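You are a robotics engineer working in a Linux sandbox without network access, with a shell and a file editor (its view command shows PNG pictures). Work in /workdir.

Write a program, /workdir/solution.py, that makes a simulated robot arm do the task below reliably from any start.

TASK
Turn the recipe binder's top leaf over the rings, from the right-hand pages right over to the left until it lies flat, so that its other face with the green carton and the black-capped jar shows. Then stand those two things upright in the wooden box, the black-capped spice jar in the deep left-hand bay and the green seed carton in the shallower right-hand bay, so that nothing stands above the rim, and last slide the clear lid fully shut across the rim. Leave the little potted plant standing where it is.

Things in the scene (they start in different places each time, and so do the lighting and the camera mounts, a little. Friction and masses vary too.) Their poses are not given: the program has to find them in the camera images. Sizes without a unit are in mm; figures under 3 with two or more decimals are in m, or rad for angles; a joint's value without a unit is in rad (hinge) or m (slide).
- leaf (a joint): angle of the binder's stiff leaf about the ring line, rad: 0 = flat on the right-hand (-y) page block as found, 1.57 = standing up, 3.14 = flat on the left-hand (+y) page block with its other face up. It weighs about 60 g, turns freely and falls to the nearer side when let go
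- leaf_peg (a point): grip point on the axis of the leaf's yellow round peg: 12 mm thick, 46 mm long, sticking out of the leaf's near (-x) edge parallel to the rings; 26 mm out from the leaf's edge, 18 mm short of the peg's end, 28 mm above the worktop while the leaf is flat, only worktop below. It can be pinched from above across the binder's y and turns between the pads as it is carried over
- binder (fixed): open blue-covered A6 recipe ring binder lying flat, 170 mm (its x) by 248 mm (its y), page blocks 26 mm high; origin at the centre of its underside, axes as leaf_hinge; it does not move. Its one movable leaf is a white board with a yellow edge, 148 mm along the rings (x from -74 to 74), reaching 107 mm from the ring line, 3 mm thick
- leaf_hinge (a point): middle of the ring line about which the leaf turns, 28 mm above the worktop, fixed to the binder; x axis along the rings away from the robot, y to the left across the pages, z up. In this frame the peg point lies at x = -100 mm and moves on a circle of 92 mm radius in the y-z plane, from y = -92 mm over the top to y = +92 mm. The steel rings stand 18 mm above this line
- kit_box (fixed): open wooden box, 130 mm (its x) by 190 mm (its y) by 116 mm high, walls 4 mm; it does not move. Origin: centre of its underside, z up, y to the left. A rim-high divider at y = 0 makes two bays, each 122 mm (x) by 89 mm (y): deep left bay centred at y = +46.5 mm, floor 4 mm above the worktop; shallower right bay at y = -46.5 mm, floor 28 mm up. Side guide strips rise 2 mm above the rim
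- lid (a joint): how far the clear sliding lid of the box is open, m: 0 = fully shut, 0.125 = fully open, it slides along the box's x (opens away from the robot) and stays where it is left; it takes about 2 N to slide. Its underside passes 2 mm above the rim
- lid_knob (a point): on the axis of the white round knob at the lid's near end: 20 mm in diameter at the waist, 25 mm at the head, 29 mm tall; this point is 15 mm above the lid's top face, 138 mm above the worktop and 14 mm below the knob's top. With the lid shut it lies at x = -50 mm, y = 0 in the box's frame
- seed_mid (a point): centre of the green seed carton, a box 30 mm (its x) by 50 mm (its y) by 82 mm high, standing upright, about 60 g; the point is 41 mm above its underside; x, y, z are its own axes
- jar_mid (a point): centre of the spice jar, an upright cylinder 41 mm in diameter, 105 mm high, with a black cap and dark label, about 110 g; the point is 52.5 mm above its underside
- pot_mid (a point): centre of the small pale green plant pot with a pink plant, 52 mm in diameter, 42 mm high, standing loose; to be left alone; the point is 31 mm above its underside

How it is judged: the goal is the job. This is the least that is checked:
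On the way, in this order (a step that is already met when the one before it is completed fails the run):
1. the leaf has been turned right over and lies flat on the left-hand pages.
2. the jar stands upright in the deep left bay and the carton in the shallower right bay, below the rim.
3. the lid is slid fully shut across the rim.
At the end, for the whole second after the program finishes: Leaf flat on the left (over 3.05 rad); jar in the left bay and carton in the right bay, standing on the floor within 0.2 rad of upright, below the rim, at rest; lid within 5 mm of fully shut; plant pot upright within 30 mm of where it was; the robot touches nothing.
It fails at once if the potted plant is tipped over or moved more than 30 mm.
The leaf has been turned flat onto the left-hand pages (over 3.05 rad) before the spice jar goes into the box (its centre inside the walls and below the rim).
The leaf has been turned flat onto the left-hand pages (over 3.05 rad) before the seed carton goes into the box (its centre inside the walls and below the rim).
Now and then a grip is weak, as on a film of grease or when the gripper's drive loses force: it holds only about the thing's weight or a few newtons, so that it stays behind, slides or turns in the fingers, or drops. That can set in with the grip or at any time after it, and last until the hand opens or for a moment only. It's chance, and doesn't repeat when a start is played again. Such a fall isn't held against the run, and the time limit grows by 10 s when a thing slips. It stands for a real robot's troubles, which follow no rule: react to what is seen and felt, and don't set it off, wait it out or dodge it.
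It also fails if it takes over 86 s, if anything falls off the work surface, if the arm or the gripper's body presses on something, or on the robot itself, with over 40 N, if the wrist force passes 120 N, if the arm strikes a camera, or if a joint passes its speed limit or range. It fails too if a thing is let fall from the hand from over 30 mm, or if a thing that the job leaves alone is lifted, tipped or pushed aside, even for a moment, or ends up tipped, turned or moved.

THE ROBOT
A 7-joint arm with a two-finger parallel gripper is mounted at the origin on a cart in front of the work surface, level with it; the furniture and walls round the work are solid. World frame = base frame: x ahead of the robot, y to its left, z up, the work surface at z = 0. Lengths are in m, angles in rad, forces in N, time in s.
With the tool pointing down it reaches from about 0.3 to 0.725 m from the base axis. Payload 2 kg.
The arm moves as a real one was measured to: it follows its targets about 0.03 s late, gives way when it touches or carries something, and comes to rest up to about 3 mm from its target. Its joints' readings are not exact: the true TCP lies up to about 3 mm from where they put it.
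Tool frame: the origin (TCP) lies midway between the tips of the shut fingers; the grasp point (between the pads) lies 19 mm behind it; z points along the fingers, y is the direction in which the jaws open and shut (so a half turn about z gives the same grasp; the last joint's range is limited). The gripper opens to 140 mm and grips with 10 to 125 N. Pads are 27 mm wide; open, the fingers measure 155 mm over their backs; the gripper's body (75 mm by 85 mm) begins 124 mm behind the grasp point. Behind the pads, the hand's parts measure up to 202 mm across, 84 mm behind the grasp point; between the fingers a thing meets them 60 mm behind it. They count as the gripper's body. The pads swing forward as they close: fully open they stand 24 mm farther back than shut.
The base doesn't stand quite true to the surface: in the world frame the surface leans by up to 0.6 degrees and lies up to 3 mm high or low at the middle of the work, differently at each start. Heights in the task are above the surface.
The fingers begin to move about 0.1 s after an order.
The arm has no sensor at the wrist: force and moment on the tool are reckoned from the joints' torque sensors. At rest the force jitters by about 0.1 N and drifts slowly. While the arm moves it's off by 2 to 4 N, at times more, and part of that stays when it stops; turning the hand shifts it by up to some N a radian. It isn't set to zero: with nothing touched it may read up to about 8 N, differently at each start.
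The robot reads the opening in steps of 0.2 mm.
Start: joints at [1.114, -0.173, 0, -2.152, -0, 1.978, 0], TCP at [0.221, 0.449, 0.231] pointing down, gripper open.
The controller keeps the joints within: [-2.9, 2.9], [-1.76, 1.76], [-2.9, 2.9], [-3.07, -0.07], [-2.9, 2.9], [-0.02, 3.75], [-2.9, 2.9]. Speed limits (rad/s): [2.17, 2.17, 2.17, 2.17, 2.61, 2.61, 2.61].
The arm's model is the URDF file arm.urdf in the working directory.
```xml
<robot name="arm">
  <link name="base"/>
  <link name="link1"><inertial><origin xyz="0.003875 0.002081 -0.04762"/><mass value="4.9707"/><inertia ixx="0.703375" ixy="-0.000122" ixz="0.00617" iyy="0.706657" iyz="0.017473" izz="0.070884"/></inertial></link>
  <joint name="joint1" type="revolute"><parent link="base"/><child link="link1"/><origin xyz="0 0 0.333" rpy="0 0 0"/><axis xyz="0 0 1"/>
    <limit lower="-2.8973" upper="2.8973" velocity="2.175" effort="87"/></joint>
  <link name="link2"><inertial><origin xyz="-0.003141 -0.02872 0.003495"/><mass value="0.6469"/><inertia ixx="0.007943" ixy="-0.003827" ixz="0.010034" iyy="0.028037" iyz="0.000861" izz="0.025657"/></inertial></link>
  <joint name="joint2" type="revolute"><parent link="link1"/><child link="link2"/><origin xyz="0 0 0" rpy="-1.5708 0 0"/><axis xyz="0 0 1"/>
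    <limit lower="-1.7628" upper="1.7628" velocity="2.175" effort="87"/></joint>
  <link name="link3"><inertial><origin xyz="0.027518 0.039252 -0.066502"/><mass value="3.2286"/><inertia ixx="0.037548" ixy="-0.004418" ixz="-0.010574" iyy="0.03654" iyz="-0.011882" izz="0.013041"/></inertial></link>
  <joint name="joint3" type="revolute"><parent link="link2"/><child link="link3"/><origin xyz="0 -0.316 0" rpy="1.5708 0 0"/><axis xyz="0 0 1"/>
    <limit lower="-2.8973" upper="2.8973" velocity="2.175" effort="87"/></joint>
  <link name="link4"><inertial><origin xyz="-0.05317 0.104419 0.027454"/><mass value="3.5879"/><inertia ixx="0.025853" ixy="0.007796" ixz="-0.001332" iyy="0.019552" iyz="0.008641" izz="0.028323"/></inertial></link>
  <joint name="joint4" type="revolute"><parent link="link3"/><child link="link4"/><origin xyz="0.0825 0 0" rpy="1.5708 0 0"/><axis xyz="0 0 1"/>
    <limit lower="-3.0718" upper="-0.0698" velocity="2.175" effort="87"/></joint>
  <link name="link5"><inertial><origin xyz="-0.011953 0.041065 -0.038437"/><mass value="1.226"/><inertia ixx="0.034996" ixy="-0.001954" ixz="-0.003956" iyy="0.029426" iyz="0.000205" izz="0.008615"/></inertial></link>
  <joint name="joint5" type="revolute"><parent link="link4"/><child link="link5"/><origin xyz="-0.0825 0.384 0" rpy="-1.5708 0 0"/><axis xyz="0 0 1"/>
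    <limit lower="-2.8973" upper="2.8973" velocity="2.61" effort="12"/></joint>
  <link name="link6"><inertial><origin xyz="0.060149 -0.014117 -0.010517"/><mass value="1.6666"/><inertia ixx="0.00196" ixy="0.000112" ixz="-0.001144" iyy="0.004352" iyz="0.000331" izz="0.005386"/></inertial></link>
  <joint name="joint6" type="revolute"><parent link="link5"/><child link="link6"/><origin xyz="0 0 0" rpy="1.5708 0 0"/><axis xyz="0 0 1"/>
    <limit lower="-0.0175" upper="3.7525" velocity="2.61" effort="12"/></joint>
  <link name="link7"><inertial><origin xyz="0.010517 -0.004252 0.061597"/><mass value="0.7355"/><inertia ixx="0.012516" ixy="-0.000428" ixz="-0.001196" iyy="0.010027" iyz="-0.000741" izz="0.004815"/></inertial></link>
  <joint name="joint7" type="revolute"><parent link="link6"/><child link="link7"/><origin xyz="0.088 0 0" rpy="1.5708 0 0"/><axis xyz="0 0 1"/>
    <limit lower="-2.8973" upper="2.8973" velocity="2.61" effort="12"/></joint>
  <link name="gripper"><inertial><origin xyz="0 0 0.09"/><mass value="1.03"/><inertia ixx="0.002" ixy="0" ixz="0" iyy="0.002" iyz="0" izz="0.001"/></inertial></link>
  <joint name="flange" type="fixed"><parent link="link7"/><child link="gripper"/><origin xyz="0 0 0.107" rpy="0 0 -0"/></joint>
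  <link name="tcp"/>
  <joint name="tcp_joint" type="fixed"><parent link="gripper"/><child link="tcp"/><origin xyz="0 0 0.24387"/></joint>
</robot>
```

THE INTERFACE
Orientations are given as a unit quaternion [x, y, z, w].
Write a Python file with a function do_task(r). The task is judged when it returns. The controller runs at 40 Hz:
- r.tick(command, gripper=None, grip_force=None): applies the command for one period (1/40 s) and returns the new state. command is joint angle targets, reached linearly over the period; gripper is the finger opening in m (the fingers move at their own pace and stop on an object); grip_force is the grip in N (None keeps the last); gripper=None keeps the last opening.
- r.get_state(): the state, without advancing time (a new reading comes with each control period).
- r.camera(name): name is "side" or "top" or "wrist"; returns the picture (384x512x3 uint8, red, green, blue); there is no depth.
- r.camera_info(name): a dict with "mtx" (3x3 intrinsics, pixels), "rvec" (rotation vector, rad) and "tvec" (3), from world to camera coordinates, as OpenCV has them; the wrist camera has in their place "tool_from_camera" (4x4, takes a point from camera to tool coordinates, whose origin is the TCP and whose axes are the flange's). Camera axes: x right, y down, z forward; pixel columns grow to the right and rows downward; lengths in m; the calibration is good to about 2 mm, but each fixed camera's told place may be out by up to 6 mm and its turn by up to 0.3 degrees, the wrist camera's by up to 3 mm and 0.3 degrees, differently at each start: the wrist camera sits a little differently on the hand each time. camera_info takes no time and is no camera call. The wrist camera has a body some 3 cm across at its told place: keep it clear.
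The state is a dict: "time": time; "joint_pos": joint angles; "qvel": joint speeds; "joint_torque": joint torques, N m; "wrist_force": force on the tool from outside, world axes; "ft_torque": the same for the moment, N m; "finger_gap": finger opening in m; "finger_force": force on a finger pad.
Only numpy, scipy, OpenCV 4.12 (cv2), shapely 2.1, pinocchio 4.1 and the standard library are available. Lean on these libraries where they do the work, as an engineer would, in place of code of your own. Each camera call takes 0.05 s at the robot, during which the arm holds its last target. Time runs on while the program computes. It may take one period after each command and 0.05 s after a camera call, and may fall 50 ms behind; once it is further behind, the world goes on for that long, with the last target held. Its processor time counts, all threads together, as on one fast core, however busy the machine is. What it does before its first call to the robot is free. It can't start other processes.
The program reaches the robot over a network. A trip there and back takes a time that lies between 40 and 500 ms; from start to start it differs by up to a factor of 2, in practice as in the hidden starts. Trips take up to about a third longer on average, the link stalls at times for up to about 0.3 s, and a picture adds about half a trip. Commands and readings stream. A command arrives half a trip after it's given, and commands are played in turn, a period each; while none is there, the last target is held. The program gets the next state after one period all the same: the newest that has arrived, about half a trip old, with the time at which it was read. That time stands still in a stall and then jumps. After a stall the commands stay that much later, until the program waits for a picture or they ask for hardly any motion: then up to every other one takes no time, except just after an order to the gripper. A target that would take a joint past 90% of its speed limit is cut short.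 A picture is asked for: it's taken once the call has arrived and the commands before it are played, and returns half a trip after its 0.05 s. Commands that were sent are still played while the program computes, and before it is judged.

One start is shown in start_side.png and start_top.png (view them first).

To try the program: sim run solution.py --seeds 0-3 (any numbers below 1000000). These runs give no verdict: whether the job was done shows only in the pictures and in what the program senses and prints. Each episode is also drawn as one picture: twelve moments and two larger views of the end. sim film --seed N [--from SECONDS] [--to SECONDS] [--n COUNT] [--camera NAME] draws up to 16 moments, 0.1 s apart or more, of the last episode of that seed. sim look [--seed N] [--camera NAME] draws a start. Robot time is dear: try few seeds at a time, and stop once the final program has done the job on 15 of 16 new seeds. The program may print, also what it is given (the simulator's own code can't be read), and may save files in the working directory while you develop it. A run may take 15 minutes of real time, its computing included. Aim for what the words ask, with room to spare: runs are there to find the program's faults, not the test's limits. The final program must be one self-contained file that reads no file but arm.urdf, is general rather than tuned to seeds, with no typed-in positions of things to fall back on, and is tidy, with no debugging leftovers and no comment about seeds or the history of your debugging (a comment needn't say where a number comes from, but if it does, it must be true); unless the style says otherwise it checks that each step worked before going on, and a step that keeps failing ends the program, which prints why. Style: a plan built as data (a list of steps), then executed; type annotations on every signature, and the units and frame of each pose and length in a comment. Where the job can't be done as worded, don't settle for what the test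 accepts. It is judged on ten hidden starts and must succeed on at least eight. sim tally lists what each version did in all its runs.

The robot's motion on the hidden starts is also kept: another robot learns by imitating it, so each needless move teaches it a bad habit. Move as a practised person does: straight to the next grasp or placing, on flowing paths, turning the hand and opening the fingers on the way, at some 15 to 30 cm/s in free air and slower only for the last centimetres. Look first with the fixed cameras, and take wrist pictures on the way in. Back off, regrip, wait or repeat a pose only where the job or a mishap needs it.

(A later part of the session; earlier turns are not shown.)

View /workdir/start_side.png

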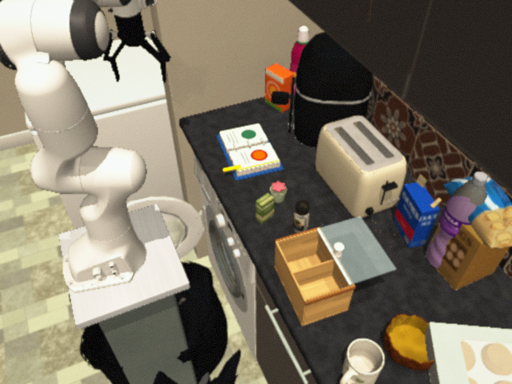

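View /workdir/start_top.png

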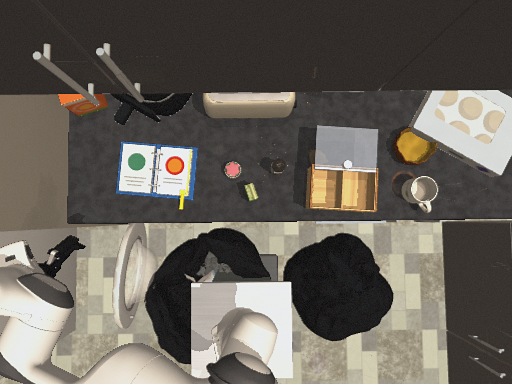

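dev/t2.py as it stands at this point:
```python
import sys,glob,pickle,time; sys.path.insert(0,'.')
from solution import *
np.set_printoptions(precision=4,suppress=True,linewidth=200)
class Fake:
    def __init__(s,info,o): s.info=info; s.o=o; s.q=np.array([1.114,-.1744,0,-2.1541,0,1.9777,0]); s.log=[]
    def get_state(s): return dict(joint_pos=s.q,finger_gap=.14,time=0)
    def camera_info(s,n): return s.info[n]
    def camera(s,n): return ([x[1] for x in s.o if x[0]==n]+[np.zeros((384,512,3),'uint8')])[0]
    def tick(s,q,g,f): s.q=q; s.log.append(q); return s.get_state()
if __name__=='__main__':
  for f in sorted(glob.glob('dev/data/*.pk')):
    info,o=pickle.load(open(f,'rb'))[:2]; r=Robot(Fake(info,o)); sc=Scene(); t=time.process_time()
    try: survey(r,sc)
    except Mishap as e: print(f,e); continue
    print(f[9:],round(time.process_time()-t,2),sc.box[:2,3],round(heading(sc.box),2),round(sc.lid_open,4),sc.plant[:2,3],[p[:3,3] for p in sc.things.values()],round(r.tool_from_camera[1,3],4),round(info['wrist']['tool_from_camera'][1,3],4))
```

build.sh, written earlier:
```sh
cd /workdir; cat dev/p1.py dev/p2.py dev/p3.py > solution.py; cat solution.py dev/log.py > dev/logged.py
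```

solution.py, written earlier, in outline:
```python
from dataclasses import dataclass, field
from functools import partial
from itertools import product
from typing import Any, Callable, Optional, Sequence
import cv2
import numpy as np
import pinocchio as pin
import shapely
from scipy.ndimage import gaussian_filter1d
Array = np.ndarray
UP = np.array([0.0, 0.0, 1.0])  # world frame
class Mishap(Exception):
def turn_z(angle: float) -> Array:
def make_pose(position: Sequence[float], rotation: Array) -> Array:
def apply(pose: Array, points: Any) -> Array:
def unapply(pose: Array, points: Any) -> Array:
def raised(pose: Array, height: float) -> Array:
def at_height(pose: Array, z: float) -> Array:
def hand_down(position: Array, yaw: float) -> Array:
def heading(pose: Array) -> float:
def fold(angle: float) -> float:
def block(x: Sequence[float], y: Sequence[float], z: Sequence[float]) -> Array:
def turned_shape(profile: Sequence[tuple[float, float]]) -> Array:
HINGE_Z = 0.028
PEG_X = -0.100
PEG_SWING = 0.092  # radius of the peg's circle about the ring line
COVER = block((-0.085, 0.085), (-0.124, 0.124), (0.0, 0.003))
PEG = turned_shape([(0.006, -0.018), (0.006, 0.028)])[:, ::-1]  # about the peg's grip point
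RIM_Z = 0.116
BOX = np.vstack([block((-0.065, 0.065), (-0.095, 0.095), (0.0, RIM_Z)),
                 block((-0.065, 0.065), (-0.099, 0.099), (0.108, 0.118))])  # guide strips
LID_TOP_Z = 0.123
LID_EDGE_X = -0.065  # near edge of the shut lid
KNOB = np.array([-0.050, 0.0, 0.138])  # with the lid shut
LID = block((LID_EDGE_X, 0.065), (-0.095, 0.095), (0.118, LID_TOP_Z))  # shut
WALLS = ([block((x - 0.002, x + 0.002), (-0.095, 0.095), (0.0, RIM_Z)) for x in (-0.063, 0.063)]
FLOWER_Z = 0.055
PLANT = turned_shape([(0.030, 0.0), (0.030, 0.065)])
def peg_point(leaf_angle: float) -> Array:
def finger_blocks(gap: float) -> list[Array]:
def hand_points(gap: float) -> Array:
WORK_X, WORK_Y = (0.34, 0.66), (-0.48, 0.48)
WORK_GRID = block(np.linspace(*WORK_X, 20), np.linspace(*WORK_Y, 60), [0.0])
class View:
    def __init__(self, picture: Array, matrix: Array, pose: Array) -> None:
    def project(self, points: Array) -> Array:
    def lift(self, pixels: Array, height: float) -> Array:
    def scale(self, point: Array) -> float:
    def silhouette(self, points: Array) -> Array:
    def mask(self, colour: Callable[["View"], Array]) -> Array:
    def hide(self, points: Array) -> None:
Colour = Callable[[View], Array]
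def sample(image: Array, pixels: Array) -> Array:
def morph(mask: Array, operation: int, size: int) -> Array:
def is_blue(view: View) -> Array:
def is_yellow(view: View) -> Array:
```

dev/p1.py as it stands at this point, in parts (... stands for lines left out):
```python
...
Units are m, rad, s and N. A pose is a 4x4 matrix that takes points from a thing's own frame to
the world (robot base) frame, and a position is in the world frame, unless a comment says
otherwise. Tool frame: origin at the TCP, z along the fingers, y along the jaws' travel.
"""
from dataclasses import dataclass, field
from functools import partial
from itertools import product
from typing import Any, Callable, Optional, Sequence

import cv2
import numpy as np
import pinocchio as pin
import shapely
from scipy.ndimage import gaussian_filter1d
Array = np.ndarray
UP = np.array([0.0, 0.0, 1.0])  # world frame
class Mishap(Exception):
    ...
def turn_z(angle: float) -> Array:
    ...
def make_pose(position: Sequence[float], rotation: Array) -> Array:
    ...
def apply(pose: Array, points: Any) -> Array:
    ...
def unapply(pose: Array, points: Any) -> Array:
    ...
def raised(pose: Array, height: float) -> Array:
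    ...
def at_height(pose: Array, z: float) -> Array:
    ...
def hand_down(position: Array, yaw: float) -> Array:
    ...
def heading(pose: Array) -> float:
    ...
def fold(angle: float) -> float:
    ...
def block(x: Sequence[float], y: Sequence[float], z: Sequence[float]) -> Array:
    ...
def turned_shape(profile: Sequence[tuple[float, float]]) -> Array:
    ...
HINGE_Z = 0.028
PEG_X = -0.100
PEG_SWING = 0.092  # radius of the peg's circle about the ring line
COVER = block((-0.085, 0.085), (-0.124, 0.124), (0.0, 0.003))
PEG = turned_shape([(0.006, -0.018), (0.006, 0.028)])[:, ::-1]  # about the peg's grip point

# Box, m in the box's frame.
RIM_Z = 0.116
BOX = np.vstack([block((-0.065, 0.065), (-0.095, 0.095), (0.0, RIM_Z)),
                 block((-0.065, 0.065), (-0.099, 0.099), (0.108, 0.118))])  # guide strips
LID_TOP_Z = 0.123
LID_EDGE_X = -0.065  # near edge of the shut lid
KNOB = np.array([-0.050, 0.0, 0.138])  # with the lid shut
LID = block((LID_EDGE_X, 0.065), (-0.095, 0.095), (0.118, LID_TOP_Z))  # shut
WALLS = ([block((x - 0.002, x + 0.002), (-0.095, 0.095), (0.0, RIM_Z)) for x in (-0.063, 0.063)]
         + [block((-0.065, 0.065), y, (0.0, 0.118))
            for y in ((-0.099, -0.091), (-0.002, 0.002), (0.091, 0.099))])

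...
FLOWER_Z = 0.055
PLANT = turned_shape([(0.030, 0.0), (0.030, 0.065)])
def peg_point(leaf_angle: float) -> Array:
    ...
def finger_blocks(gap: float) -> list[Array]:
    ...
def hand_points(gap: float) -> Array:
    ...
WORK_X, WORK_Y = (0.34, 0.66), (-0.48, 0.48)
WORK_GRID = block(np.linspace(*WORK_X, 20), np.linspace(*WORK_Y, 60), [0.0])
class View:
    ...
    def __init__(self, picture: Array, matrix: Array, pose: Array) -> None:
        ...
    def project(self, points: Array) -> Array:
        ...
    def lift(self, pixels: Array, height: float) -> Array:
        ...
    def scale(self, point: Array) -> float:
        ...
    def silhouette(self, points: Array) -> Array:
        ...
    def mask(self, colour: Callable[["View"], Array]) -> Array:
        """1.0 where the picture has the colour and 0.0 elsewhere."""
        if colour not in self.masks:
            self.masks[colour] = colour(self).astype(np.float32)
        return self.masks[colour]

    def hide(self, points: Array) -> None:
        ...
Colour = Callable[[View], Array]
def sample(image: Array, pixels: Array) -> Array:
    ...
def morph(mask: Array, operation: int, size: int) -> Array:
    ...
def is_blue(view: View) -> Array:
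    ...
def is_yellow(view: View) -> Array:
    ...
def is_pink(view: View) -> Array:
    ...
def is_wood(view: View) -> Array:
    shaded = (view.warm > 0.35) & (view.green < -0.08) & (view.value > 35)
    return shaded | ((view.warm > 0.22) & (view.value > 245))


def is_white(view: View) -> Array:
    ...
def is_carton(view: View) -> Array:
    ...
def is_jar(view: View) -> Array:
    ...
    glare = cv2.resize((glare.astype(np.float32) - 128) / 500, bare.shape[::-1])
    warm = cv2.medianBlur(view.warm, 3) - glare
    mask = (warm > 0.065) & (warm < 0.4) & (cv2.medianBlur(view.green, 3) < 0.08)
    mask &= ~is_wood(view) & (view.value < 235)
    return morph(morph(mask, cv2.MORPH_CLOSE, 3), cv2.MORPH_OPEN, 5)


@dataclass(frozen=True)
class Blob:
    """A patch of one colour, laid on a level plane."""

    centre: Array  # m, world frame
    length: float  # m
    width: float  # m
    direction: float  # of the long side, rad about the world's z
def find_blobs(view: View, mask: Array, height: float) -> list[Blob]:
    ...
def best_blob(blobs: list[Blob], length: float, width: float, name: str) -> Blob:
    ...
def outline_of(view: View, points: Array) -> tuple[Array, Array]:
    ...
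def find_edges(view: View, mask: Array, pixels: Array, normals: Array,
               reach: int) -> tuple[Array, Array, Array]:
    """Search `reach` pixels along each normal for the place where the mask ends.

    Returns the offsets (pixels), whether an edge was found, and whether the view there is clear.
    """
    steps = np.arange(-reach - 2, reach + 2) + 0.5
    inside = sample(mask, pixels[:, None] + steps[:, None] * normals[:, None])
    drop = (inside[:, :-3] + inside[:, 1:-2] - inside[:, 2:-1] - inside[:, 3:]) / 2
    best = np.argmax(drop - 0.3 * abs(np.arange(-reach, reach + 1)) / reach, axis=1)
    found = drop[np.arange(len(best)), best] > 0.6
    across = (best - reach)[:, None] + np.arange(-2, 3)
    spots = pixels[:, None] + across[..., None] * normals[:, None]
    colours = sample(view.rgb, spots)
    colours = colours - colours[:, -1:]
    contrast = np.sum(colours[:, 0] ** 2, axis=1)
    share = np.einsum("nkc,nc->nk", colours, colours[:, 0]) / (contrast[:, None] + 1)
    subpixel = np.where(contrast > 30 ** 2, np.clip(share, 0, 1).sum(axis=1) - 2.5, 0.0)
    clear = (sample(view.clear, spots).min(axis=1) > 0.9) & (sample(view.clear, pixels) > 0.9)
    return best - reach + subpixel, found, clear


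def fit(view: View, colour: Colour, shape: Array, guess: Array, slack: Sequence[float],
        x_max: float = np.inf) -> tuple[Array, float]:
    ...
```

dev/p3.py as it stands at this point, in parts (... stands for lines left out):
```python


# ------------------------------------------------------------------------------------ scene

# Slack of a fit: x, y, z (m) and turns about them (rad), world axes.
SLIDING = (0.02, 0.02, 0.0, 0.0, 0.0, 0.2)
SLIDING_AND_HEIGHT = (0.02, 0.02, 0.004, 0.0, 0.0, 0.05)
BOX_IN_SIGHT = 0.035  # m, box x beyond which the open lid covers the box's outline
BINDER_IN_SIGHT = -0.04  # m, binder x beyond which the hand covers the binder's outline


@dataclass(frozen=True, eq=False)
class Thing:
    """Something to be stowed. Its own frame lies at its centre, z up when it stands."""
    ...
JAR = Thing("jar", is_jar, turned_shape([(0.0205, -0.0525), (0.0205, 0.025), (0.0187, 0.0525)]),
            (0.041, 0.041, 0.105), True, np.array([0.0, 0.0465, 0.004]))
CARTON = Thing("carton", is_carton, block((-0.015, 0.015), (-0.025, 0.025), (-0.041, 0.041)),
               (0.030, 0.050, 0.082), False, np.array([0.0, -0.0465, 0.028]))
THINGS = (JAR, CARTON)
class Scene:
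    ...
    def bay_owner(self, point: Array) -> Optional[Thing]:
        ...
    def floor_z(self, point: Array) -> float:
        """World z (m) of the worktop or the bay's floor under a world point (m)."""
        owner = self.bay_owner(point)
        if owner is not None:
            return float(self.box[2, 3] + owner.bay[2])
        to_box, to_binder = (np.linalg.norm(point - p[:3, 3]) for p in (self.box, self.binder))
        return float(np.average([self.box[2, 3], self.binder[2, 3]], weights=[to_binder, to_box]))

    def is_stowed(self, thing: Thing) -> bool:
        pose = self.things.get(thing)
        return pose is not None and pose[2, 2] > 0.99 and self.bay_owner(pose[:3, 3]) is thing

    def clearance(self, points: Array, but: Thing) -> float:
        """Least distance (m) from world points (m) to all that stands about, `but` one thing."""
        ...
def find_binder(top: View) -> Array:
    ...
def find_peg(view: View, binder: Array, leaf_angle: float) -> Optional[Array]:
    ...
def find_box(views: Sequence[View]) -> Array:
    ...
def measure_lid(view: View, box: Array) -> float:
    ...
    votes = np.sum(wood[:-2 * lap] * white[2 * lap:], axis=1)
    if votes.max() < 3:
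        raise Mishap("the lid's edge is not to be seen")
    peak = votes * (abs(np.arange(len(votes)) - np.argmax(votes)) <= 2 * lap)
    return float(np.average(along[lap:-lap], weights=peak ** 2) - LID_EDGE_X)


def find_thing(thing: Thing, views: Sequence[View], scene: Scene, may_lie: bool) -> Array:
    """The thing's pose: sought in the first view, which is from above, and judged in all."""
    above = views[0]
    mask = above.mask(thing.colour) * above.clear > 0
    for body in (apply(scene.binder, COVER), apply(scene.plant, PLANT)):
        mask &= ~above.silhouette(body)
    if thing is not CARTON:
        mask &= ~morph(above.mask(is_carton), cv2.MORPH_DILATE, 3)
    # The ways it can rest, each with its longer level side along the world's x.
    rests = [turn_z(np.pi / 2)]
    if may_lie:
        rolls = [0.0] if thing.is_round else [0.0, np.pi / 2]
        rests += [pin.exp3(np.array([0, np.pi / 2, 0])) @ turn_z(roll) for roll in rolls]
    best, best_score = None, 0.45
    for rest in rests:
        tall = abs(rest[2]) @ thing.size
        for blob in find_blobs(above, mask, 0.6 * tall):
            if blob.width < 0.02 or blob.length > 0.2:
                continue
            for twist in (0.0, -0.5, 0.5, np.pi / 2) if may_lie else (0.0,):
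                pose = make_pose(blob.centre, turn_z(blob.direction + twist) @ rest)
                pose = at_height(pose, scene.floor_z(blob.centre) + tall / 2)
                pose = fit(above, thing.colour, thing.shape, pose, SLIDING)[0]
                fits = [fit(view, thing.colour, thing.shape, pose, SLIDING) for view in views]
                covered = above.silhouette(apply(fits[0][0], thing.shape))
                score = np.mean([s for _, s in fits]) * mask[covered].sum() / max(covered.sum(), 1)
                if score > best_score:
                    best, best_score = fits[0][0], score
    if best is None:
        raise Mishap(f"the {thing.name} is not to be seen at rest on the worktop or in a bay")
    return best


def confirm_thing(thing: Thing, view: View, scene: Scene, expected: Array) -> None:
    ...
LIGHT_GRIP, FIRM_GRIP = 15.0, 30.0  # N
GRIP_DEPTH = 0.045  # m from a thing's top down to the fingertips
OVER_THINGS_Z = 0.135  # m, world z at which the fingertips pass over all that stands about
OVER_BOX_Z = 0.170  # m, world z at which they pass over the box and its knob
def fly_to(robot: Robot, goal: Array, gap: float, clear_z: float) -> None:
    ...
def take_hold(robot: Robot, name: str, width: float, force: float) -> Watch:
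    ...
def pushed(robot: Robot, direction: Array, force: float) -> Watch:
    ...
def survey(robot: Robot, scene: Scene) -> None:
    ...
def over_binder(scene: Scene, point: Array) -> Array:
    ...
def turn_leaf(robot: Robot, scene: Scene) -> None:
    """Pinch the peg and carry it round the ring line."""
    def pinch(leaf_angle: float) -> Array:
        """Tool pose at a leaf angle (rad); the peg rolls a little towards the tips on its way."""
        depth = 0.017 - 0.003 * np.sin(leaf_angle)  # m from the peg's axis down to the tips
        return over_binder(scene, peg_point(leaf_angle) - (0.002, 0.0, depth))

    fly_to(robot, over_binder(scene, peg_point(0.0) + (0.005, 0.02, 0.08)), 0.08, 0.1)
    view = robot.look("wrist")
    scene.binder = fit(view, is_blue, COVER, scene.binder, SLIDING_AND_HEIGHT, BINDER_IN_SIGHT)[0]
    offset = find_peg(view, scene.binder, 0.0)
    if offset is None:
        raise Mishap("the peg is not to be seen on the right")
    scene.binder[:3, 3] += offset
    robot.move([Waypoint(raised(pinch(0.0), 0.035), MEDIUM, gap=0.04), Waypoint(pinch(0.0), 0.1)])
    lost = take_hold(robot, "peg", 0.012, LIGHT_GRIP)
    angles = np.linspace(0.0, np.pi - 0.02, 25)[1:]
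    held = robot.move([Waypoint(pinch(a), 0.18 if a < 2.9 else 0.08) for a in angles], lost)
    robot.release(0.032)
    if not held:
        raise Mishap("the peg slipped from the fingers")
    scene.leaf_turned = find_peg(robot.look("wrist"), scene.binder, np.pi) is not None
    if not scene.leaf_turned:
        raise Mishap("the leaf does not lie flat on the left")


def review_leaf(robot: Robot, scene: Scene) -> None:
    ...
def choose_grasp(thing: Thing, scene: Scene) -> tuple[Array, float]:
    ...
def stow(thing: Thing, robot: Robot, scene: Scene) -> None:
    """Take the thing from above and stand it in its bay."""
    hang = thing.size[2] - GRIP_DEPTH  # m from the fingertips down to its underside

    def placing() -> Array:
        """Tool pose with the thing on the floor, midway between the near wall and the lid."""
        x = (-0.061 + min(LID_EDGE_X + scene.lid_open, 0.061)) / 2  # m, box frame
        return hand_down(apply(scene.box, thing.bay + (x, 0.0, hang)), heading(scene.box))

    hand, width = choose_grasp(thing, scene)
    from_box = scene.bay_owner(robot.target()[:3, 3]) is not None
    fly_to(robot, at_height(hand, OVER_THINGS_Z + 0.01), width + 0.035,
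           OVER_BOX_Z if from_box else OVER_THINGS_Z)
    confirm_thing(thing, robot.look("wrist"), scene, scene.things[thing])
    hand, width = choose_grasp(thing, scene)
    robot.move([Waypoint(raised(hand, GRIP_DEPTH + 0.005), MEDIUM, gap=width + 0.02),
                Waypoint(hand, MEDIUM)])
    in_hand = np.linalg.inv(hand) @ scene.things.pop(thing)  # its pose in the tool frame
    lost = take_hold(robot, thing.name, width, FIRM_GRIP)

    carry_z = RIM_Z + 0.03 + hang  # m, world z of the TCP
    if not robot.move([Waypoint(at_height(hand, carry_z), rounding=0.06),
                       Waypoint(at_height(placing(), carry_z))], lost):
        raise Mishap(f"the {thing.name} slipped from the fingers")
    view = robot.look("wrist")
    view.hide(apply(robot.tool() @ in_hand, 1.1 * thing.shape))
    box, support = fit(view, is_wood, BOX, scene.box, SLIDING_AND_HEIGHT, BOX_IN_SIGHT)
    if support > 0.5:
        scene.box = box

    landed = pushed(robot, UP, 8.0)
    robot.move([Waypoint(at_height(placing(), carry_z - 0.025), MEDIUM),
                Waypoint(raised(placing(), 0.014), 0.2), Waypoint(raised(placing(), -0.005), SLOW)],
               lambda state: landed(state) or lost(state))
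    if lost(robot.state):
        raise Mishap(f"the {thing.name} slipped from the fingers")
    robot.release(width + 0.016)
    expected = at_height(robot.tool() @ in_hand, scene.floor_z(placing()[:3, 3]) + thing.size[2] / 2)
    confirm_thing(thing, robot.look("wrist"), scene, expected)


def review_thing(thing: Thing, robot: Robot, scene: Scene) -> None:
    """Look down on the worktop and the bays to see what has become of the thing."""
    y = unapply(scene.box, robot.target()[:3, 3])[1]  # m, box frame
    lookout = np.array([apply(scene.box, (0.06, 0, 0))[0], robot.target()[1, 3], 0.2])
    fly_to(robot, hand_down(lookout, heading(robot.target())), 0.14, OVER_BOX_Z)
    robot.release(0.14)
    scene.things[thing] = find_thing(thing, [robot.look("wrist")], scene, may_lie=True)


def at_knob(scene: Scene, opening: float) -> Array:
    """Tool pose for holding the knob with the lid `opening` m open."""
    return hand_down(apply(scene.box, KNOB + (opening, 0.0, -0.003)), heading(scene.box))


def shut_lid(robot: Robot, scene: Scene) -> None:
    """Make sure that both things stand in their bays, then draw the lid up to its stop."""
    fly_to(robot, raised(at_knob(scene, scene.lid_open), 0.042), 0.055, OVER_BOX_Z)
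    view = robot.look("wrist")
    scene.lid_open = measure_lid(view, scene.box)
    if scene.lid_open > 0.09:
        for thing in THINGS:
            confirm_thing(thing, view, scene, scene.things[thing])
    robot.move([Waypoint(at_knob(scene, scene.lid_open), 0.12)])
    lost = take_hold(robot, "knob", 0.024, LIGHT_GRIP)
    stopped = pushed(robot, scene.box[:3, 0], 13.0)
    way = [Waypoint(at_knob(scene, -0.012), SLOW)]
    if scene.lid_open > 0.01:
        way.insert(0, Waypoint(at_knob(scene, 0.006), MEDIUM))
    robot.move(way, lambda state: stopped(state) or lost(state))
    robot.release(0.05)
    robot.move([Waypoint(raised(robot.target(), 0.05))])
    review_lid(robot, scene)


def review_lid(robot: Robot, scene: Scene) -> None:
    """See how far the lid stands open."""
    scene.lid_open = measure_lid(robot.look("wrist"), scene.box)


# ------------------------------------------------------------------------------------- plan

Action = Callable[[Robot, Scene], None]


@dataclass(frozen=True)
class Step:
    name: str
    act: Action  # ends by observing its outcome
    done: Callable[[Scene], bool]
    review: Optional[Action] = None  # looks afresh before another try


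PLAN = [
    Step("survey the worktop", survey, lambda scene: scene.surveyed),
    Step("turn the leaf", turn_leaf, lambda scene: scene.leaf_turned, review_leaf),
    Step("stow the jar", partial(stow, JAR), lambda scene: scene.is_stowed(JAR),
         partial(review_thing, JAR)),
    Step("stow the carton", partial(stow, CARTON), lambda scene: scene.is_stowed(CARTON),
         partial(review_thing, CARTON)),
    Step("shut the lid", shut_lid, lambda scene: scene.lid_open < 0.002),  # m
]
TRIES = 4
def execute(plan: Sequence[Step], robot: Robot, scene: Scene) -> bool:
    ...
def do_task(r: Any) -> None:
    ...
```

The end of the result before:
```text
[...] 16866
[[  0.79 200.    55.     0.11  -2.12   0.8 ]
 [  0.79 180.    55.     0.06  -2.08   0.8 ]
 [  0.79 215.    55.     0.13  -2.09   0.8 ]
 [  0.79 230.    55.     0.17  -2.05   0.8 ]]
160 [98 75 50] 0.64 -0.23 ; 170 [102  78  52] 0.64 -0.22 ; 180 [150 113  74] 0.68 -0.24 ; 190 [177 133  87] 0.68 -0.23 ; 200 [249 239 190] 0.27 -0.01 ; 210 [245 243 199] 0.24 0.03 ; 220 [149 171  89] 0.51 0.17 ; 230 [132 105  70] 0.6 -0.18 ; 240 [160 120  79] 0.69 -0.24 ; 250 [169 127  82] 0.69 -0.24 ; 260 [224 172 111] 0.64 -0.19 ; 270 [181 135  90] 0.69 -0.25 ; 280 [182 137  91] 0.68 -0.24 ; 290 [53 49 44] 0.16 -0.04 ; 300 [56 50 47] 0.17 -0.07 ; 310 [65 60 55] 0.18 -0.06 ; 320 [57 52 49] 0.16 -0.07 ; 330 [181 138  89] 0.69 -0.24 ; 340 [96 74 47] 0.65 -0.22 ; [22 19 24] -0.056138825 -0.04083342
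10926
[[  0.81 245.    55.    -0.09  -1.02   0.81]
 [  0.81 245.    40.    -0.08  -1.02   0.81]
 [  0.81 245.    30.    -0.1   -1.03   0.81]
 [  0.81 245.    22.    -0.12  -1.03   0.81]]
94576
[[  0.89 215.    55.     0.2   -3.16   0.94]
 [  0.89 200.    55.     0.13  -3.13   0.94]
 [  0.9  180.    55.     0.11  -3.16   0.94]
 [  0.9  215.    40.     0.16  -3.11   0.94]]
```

```bash
cd /workdir; python3 - <<'E'
import sys,pickle; sys.path.insert(0,'.')
from solution import *
info,pics,ticks,fits=pickle.load(open('dev/data/run_1604.pk','rb'))
t=[]
for n,im,st in pics[2:10]:
    d=cv2.GaussianBlur(im[...,0].astype('f')-im[...,2],(0,0),1)
    t.append(np.vstack([im[:,:,::-1],cv2.applyColorMap((40+6*d).clip(0,255).astype('uint8'),cv2.COLORMAP_TURBO)]))
cv2.imwrite('dev/m.png',cv2.resize(np.vstack([np.hstack(t[:4]),np.hstack(t[4:])]),None,fx=.85,fy=.85))
E
```

View /workdir/dev/m.png

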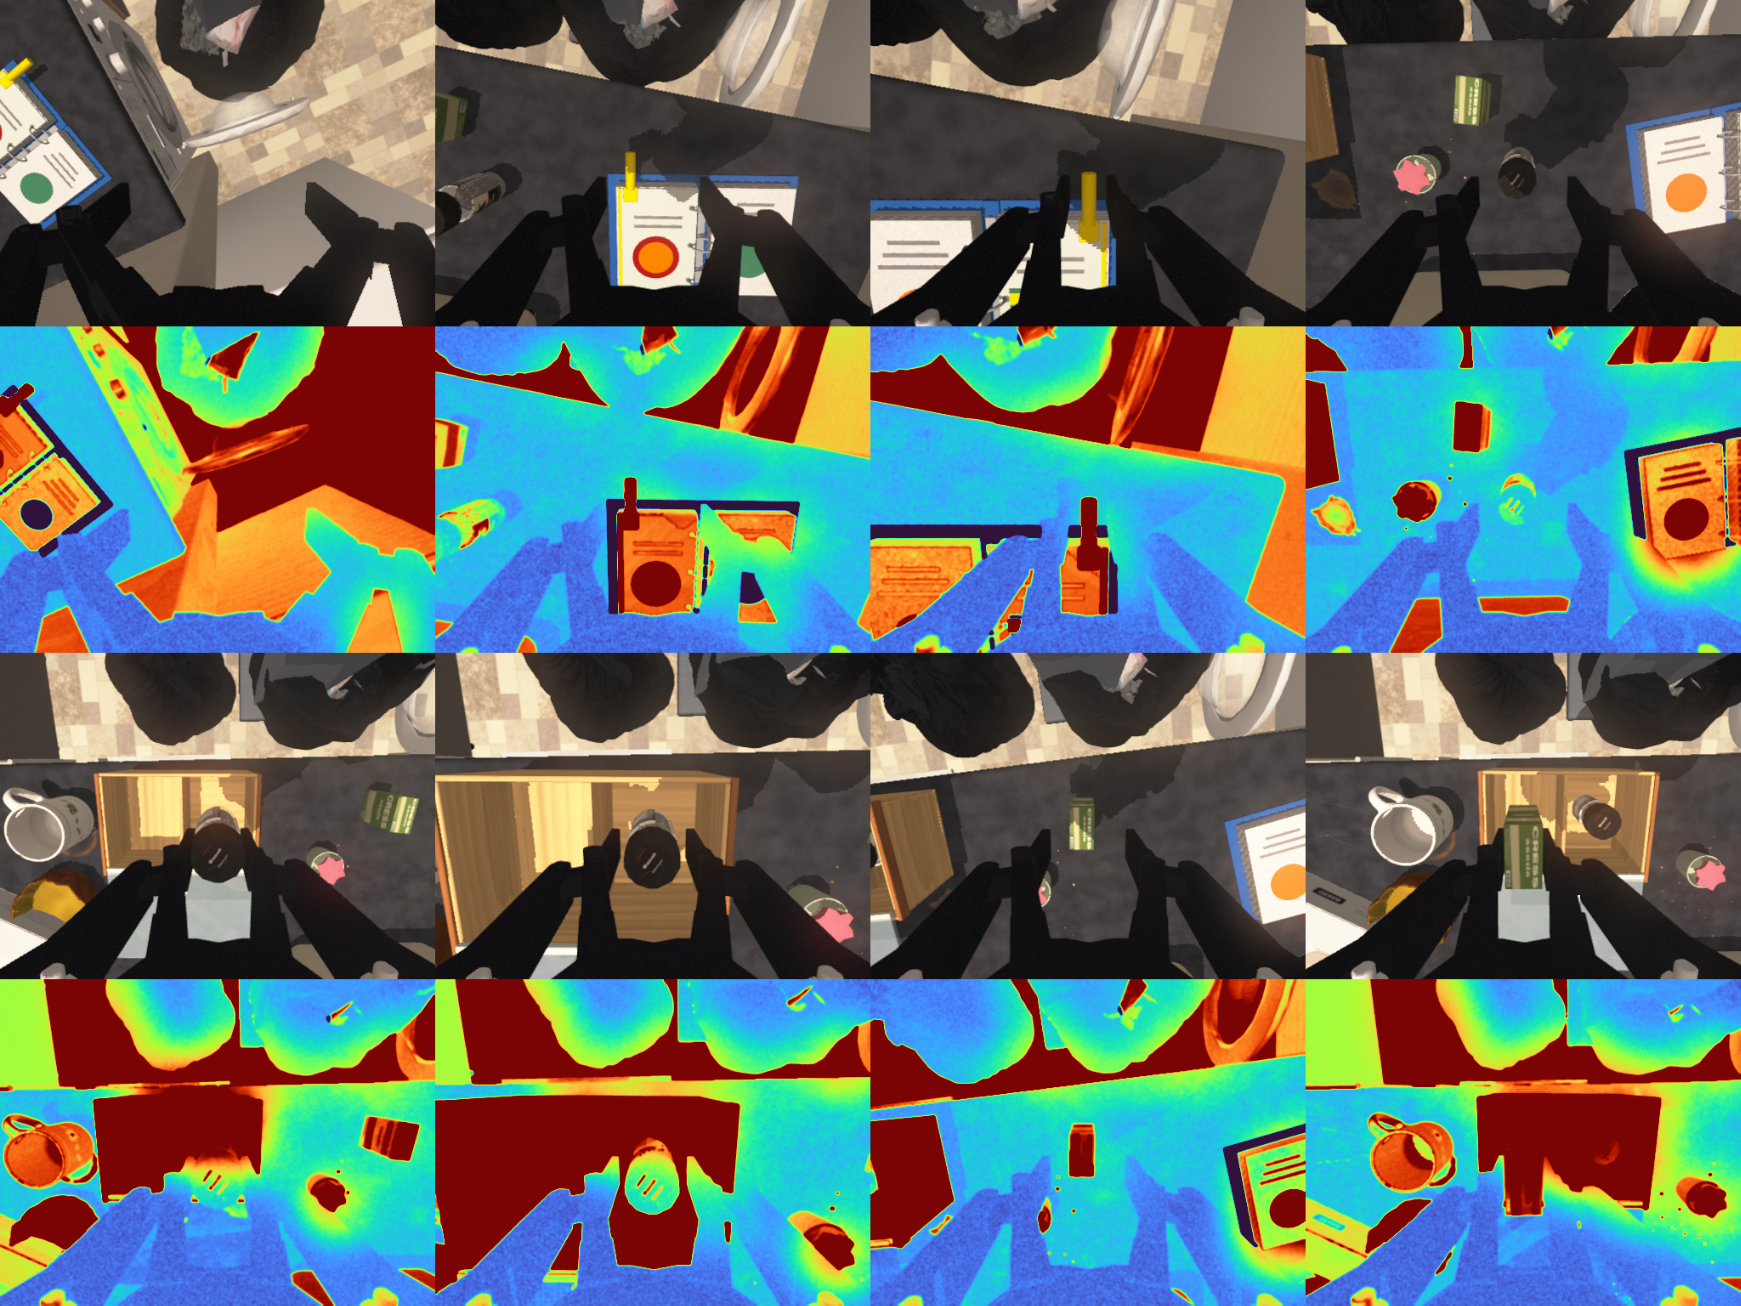

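```bash
cd /workdir; python3 - <<'E'
s=open('dev/p1.py').read()
s=s.replace("shaded = (view.warm > 0.35) & (view.green < -0.08) & (view.value > 35)","shaded = (view.warm + view.green > 0.25) & (view.green < -0.08) & (view.value > 35)")
s=s.replace('''@dataclass(frozen=True)
class Blob''','''def against_worktop(view: View) -> Array:
    """Steps up by about 1 or more from the worktop to a thing, even under haze on the lens."""
    return cv2.GaussianBlur(view.warm, (0, 0), 0.8) / 0.11


def against_wood(view: View) -> Array:
    """Steps up by about 1 or more from wood to a thing, even under haze on the lens."""
    return view.rgb @ np.float32([-1.0, 0.5, 0.5]) / 18


@dataclass(frozen=True)
class Blob''')
s=s.replace("drop = (inside[:, :-3] + inside[:, 1:-2] - inside[:, 2:-1] - inside[:, 3:]) / 2","drop = np.minimum((inside[:, :-3] + inside[:, 1:-2] - inside[:, 2:-1] - inside[:, 3:]) / 2, 1)")
s=s.replace('"""1.0 where the picture has the colour and 0.0 elsewhere."""','"""The colour test\'s result as a float image, worked out once."""')
s=s.replace("LID_EDGE_X = -0.065","LID_EDGE_X = -0.067")
open('dev/p1.py','w').write(s)
s=open('dev/p3.py').read()
a=s.index('def find_thing'); b=s.index('# ------',a)
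s=s[:a]+'''def refit_box(view: View, scene: Scene) -> None:
    """Improve the box's pose from a wrist view, if that shows its outline well."""
    box, support = fit(view, is_wood, BOX, scene.box, SLIDING_AND_HEIGHT, BOX_IN_SIGHT)
    if support > 0.6:
        scene.box = box


def fit_thing(thing: Thing, view: View, scene: Scene, guess: Array) -> tuple[Array, float]:
    """The thing's pose near `guess` and its support, by colour or by contrast with its ground."""
    contrast = against_worktop if scene.bay_owner(guess[:3, 3]) is None else against_wood
    return max((fit(view, colour, thing.shape, guess, SLIDING)
                for colour in (thing.colour, contrast)), key=lambda result: result[1])


def guess_poses(thing: Thing, view: View, scene: Scene, fallen: bool) -> Iterator[Array]:
    """Poses worth trying: on blobs of its colour and, if it may have fallen, all over the bays."""
    mask = view.mask(thing.colour) * view.clear > 0
    for body in (apply(scene.binder, COVER), apply(scene.plant, PLANT), apply(scene.box, BOX)):
        mask &= ~view.silhouette(body)
    if thing is not CARTON:
        mask &= ~morph(view.mask(is_carton), cv2.MORPH_DILATE, 3)
    standing = turn_z(np.pi / 2)  # this and `lying` have the longer level side along the world's x
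    lying = [pin.exp3(np.array([0, np.pi / 2, 0])) @ turn_z(roll)
             for roll in ([0.0] if thing.is_round else [0.0, np.pi / 2])]
    for rest in [standing] + (lying if fallen else []):
        sure = not fallen or (thing.is_round and rest is standing)
        places = [(blob.centre, blob.direction)
                  for blob in find_blobs(view, mask, 0.6 * abs(rest[2]) @ thing.size)
                  if blob.width > 0.02 and blob.length < 0.2]
        if fallen and rest is standing:
            spots = block((-0.035, -0.005, 0.025), (-0.06, -0.033, 0.033, 0.06), [0.0])  # box frame
            places += [(spot, heading(scene.box)) for spot in apply(scene.box, spots)]
        for (centre, yaw), twist in product(places, [0.0] if sure else [0.0, -0.7, 0.7, np.pi / 2]):
            yield scene.set_down(thing, make_pose(centre, turn_z(yaw + twist) @ rest))


def find_thing(thing: Thing, views: Sequence[View], scene: Scene, fallen: bool) -> Array:
    """The thing's pose: sought in the first view, which is from above, and judged in all."""
    others = [pose[:2, 3] for other, pose in scene.things.items() if other is not thing]
    best, best_score = None, MIN_SUPPORT
    for guess in guess_poses(thing, views[0], scene, fallen):
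        pose, support = fit_thing(thing, views[0], scene, guess)
        if support < 0.4 or any(np.linalg.norm(pose[:2, 3] - spot) < 0.025 for spot in others):
            continue
        fits = [fit_thing(thing, view, scene, pose) for view in views]
        score = np.mean([support for _, support in fits])
        if score > best_score:
            best, best_score = fits[0][0], score
    if best is None:
        raise Mishap(f"the {thing.name} is neither to be seen on the worktop nor standing in a bay")
    return best


def confirm_thing(thing: Thing, view: View, scene: Scene, expected: Array) -> None:
    """Note the thing's exact pose, which has to be near the pose `expected`."""
    scene.things.pop(thing, None)
    pose, support = fit_thing(thing, view, scene, scene.set_down(thing, expected))
    if support < MIN_SUPPORT:
        raise Mishap(f"the {thing.name} is not where it should be")
    scene.things[thing] = pose


'''+s[b:]
s=s.replace("may_lie=","fallen=")
s=s.replace("BOX_IN_SIGHT = ","MIN_SUPPORT = 0.55  # share of a thing's outline that has to be found\nBOX_IN_SIGHT = ",1)
s=s.replace('''    def is_stowed(''','''    def set_down(self, thing: Thing, pose: Array) -> Array:
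        """The thing's pose moved up or down until it rests on the worktop or a bay's floor."""
        return raised(pose, self.floor_z(pose[:3, 3]) - apply(pose, thing.shape)[:, 2].min())

    def is_stowed(''')
s=s.replace('''    box, support = fit(view, is_wood, BOX, scene.box, SLIDING_AND_HEIGHT, BOX_IN_SIGHT)
    if support > 0.5:
        scene.box = box
''','''    refit_box(view, scene)
''')
s=s.replace('''    expected = at_height(robot.tool() @ in_hand, scene.floor_z(placing()[:3, 3]) + thing.size[2] / 2)
    confirm_thing(thing, robot.look("wrist"), scene, expected)''','''    confirm_thing(thing, robot.look("wrist"), scene, placing() @ in_hand)''')
s=s.replace("    y = unapply(scene.box, robot.target()[:3, 3])[1]  # m, box frame\n","")
s=s.replace('''    view = robot.look("wrist")
    scene.lid_open = measure_lid(view, scene.box)
''','''    view = look_at_lid(robot, scene)
''').replace("    review_lid(robot, scene)\n","    look_at_lid(robot, scene)\n")
a=s.index('def review_lid'); b=s.index('# ------',a); s=s[:a]+s[b:]
s=s.replace('def shut_lid','''def look_at_lid(robot: Robot, scene: Scene) -> View:
    """Measure how far the lid stands open; returns the wrist view."""
    view = robot.look("wrist")
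    refit_box(view, scene)
    scene.lid_open = measure_lid(view, scene.box)
    return view


def shut_lid''').replace("scene.lid_open < 0.002)","scene.lid_open < 0.003)").replace("at_knob(scene, -0.012)","at_knob(scene, -0.010)").replace("at_knob(scene, 0.006)","at_knob(scene, 0.008)")
open('dev/p3.py','w').write(s)
s=open('dev/p1.py').read().replace("Callable, Optional","Callable, Iterator, Optional"); open('dev/p1.py','w').write(s)
s=open('dev/log.py').read().replace("f[2][3:6]","f[2][0]+f[2].split('_')[1][:3]").replace("R.fits)<5","R.fits)<7"); open('dev/log.py','w').write(s)
E
sh dev/build.sh; cat > dev/t3.py <<'E'
import sys,pickle,glob; sys.path.insert(0,'.')
from solution import *
np.set_printoptions(precision=1,suppress=True,linewidth=200)
for f in glob.glob('dev/data/run_*.pk'):
  info,pics,ticks,fits=pickle.load(open(f,'rb'))
  if len(pics)<10: continue
  print(f); m=pin.buildModelFromUrdf('arm.urdf'); d=m.createData()
  def V(i):
    n,im,st=pics[i]; pin.framesForwardKinematics(m,d,st['joint_pos']); T=d.oMf[m.getFrameId('tcp')].homogeneous
    v=View(im,info[n]['mtx'],T@info[n]['tool_from_camera'])
    for b in finger_blocks(st['finger_gap']): v.hide(apply(T,b))
    return v
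  F={x[0]:x for x in fits}; box=F[9][5]
  J=box@make_pose(JAR.bay+(-.004,0,.0525),np.eye(3)); C=box@make_pose(CARTON.bay+(-.004,0,.041),turn_z(np.pi/2))
  for nm,i,t,g,c in [('jar',5,JAR,F[5][4],against_worktop),('car',8,CARTON,F[8][4],against_worktop),('jarbay',7,JAR,J,against_wood),('carbay',10,CARTON,C,against_wood),('jarbay',11,JAR,J,against_wood),('carbay',11,CARTON,C,against_wood),('NEG jar',8,JAR,F[5][4],against_worktop),('NEG carbay',6,CARTON,C,against_wood),('NEG jarbay',6,JAR,C,against_wood),('NEG jar on carton',11,JAR,C,against_wood)]:
    v=V(i); print('  ',nm,i,[((p[:2,3]-g[:2,3])*1000,round(s,2)) for p,s in (fit(v,k,t.shape,g,SLIDING) for k in (t.colour,c))])
  print('   box',[((p[:3,3]-box[:3,3])*1000,round(s,2)) for p,s in (fit(V(i),is_wood,BOX,box,SLIDING_AND_HEIGHT,.035) for i in (6,9,11,12))],measure_lid(V(12),box))
E
python3 dev/t3.py; python3 dev/t2.py | cut -c1-150
```

```text
dev/data/run_1604.pk
   jar 5 [(array([ 4.6, -9.4]), 0.98), (array([ 4.7, -9.1]), 0.65)]
   car 8 [(array([  3.8, -10.5]), 1.0), (array([  3.9, -10.2]), 0.83)]
   jarbay 7 [(array([-0.8, -3.2]), 0.79), (array([-0.7, -3.2]), 0.81)]
   carbay 10 [(array([-1.4, -4.4]), 0.6), (array([-1.6, -4.5]), 0.94)]
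   jarbay 11 [(array([ 5.6, -2.1]), 0.04), (array([-2.8, -1.1]), 0.97)]
   carbay 11 [(array([-1.7, -1.3]), 0.41), (array([-2.3, -2.1]), 0.97)]
   NEG jar 8 [(array([0., 0.]), 0.0), (array([0., 0.]), 0.0)]
   NEG carbay 6 [(array([0., 0.]), 0.0), (array([-7.3, 20.5]), 0.08)]
   NEG jarbay 6 [(array([0., 0.]), 0.0), (array([-1.6, 31. ]), 0.22)]
   NEG jar on carton 11 [(array([-6.4, -7.2]), 0.09), (array([2.8, 1.9]), 0.28)]
   box [(array([-0.6,  0.1, -0.6]), 1.0), (array([ 0. ,  0. , -0.3]), 1.0), (array([-0.8, -0.8, -0.8]), 0.8), (array([ 0. , -1. , -3.3]), 0.84)] 0.11846101333332193
dev/data/run_94576.pk
   jar 5 [(array([-2.3, -0.8]), 0.9), (array([-2.5, -1.3]), 0.58)]
   car 8 [(array([-3.2, -0.7]), 0.99), (array([-3.3, -0.2]), 1.0)]
   jarbay 7 [(array([ 0.1, -0.4]), 0.84), (array([ 0.2, -0.4]), 0.82)]
   carbay 10 [(array([-0.5, -1.7]), 0.65), (array([-0.4, -2. ]), 0.77)]
   jarbay 11 [(array([-1.4,  0.9]), 0.99), (array([-1.5,  1. ]), 1.0)]
   carbay 11 [(array([-0.7, -0.3]), 0.95), (array([-0.7, -0.2]), 1.0)]
   NEG jar 8 [(array([0., 0.]), 0.0), (array([0., 0.]), 0.0)]
   NEG carbay 6 [(array([0., 0.]), 0.0), (array([0., 0.]), 0.0)]
   NEG jarbay 6 [(array([0., 0.]), 0.0), (array([0., 0.]), 0.0)]
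   NEG jar on carton 11 [(array([3. , 2.2]), 0.15), (array([-0.2,  3.8]), 0.14)]
   box [(array([-0.2,  0.4, -0.7]), 1.0), (array([ 0.1,  0.1, -0.2]), 1.0), (array([-1.1, -0.5, -0.6]), 0.99), (array([-1. , -1.2, -2.4]), 0.98)] 0.00019098691960862946
dev/data/run_16866.pk
   jar 5 [(array([-4.3, -1.4]), 0.91), (array([-4.1, -1.4]), 0.76)]
   car 8 [(array([-4.5, -1.9]), 0.94), (array([-4.6, -1.7]), 0.99)]
   jarbay 7 [(array([-3.9, -1.5]), 0.86), (array([-3.9, -1.6]), 0.85)]
   carbay 10 [(array([-4.2, -2.8]), 0.81), (array([-4. , -2.4]), 0.71)]
   jarbay 11 [(array([-4.6,  1.5]), 0.93), (array([-4.5,  1.3]), 1.0)]
   carbay 11 [(array([-0.1,  0.1]), 0.56), (array([-4.3,  0.9]), 0.99)]
   NEG jar 8 [(array([0., 0.]), 0.0), (array([0., 0.]), 0.0)]
   NEG carbay 6 [(array([0., 0.]), 0.0), (array([ 1.8, -3.2]), 0.19)]
   NEG jarbay 6 [(array([0., 0.]), 0.0), (array([2.5, 5.2]), 0.06)]
   NEG jar on carton 11 [(array([-9.6, -5.1]), 0.08), (array([1.7, 3.6]), 0.37)]
   box [(array([-0.7, -0. , -1.6]), 1.0), (array([ 0.2, -0.1, -0.2]), 1.0), (array([-1.5, -0.6, -0.8]), 1.0), (array([-2.6, -1.3, -3.7]), 0.92)] -0.0004932874183876945
dev/data/run_10926.pk
   jar 5 [(array([-3.3,  1.1]), 0.91), (array([-3.6,  2. ]), 0.56)]
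   car 8 [(array([-3.6, -2.5]), 0.92), (array([-3.7, -2.1]), 0.99)]
   jarbay 7 [(array([ 0.6, -2.3]), 0.84), (array([ 0.6, -2.5]), 0.84)]
   carbay 10 [(array([ 1. , -2.6]), 0.78), (array([ 1.4, -2. ]), 0.69)]
   jarbay 11 [(array([-0.5,  0.3]), 0.86), (array([-0.3,  0.2]), 0.97)]
   carbay 11 [(array([-4.8,  1.8]), 0.68), (array([-0. ,  0.8]), 0.97)]
   NEG jar 8 [(array([0., 0.]), 0.0), (array([-14.6,  11.7]), 0.08)]
   NEG carbay 6 [(array([0., 0.]), 0.0), (array([ 4.1, 10.3]), 0.34)]
   NEG jarbay 6 [(array([0., 0.]), 0.0), (array([ 2. , 16.7]), 0.12)]
   NEG jar on carton 11 [(array([-3.1, -4.6]), 0.16), (array([2.8, 4.1]), 0.15)]
   box [(array([-1.2, -0.3, -1.3]), 0.88), (array([ 0. ,  0.1, -0.1]), 1.0), (array([-2. , -0.4, -0.6]), 0.81), (array([-2.3, -1. , -2.8]), 0.94)] -0.00024791028495178835
run_10926.pk 0.15 [ 0.4107 -0.3326] -0.14 0.1087 [ 0.4327 -0.0335] [array([ 0.5148, -0.0981,  0.0525]), array([0.5048, 0.0317, 0.041 ])] 0.0033 0.0032
run_11819.pk 0.12 [ 0.4135 -0.3346] -0.09 0.1201 [ 0.5059 -0.107 ] [array([ 0.4223, -0.0449,  0.0525]), array([0.5089, 0.0279, 0.041 ])] 0.0025 0.0032
run_1604.pk 0.12 [ 0.4193 -0.3288] -0.03 0.1169 [ 0.5073 -0.1031] [array([0.4999, 0.0275, 0.0525]), array([ 0.4175, -0.024 ,  0.041 ])] 0.0032 0.0032
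run_16866.pk 0.12 [ 0.4359 -0.3058] -0.14 0.113 [0.5143 0.0264] [array([ 0.4357, -0.034 ,  0.0525]), array([ 0.5136, -0.1091,  0.041 ])] 0.003 0.0032
run_88062.pk 0.12 [ 0.4275 -0.333 ] -0.1 0.1201 [ 0.4234 -0.0261] [array([0.5104, 0.0212, 0.0525]), array([ 0.5062, -0.0935,  0.041 ])] 0.0028 0.0032
run_94576.pk 0.11 [ 0.4374 -0.2955] 0.06 0.1215 [ 0.4375 -0.0296] [array([0.5108, 0.0231, 0.0525]), array([ 0.5006, -0.1026,  0.041 ])] 0.0032 0.0032
snap_1604.pk 0.12 [ 0.4192 -0.3288] -0.03 0.1171 [ 0.5073 -0.1031] [array([0.5001, 0.0278, 0.0525]), array([ 0.4174, -0.024 ,  0.041 ])] 0.0032 0.0032
snap_16866.pk 0.12 [ 0.436  -0.3057] -0.14 0.113 [0.5128 0.0264] [array([ 0.4358, -0.0341,  0.0525]), array([ 0.5132, -0.109 ,  0.041 ])] 0.0032 0.003
snap_25379.pk 0.12 [ 0.4268 -0.345 ] 0.1 0.1173 [ 0.4348 -0.0268] [array([ 0.5111, -0.0979,  0.0525]), array([0.5123, 0.0211, 0.041 ])] 0.0032 0.0032
snap_2717.pk 0.12 [ 0.4406 -0.3384] -0.05 0.111 [0.5078 0.0276] [array([ 0.4277, -0.0443,  0.0525]), array([ 0.4993, -0.102 ,  0.041 ])] 0.0032 0.0032
snap_73862.pk 0.1 [ 0.4135 -0.2935] -0.11 0.1185 [ 0.4215 -0.0417] [array([0.4986, 0.0347, 0.0525]), array([ 0.4927, -0.1178,  0.041 ])] 0.0032 0.0032
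snap_90912.pk 0.1 [ 0.4188 -0.2979] 0.1 0.1259 [ 0.5048 -0.1073] [array([0.5143, 0.031 , 0.0525]), array([ 0.4295, -0.0433,  0.041 ])] 0.0032 0.0032
snap_9876.pk 0.1 [ 0.436  -0.2924] 0.12 0.1152 [0.5167 0.0255] [array([ 0.5209, -0.0933,  0.0525]), array([ 0.4348, -0.0354,  0.041 ])] 0.0032 0.0032
survey_10926.pk 0.15 [ 0.4107 -0.3326] -0.14 0.1087 [ 0.4327 -0.0335] [array([ 0.5152, -0.0985,  0.0525]), array([0.5048, 0.0317, 0.041 ])] 0.0033 0.0
survey_94576.pk 0.12 [ 0.4373 -0.2955] 0.06 0.1216 [ 0.4375 -0.0296] [array([0.5113, 0.0232, 0.0525]), array([ 0.5002, -0.1026,  0.041 ])] 0.0032 0.00
```

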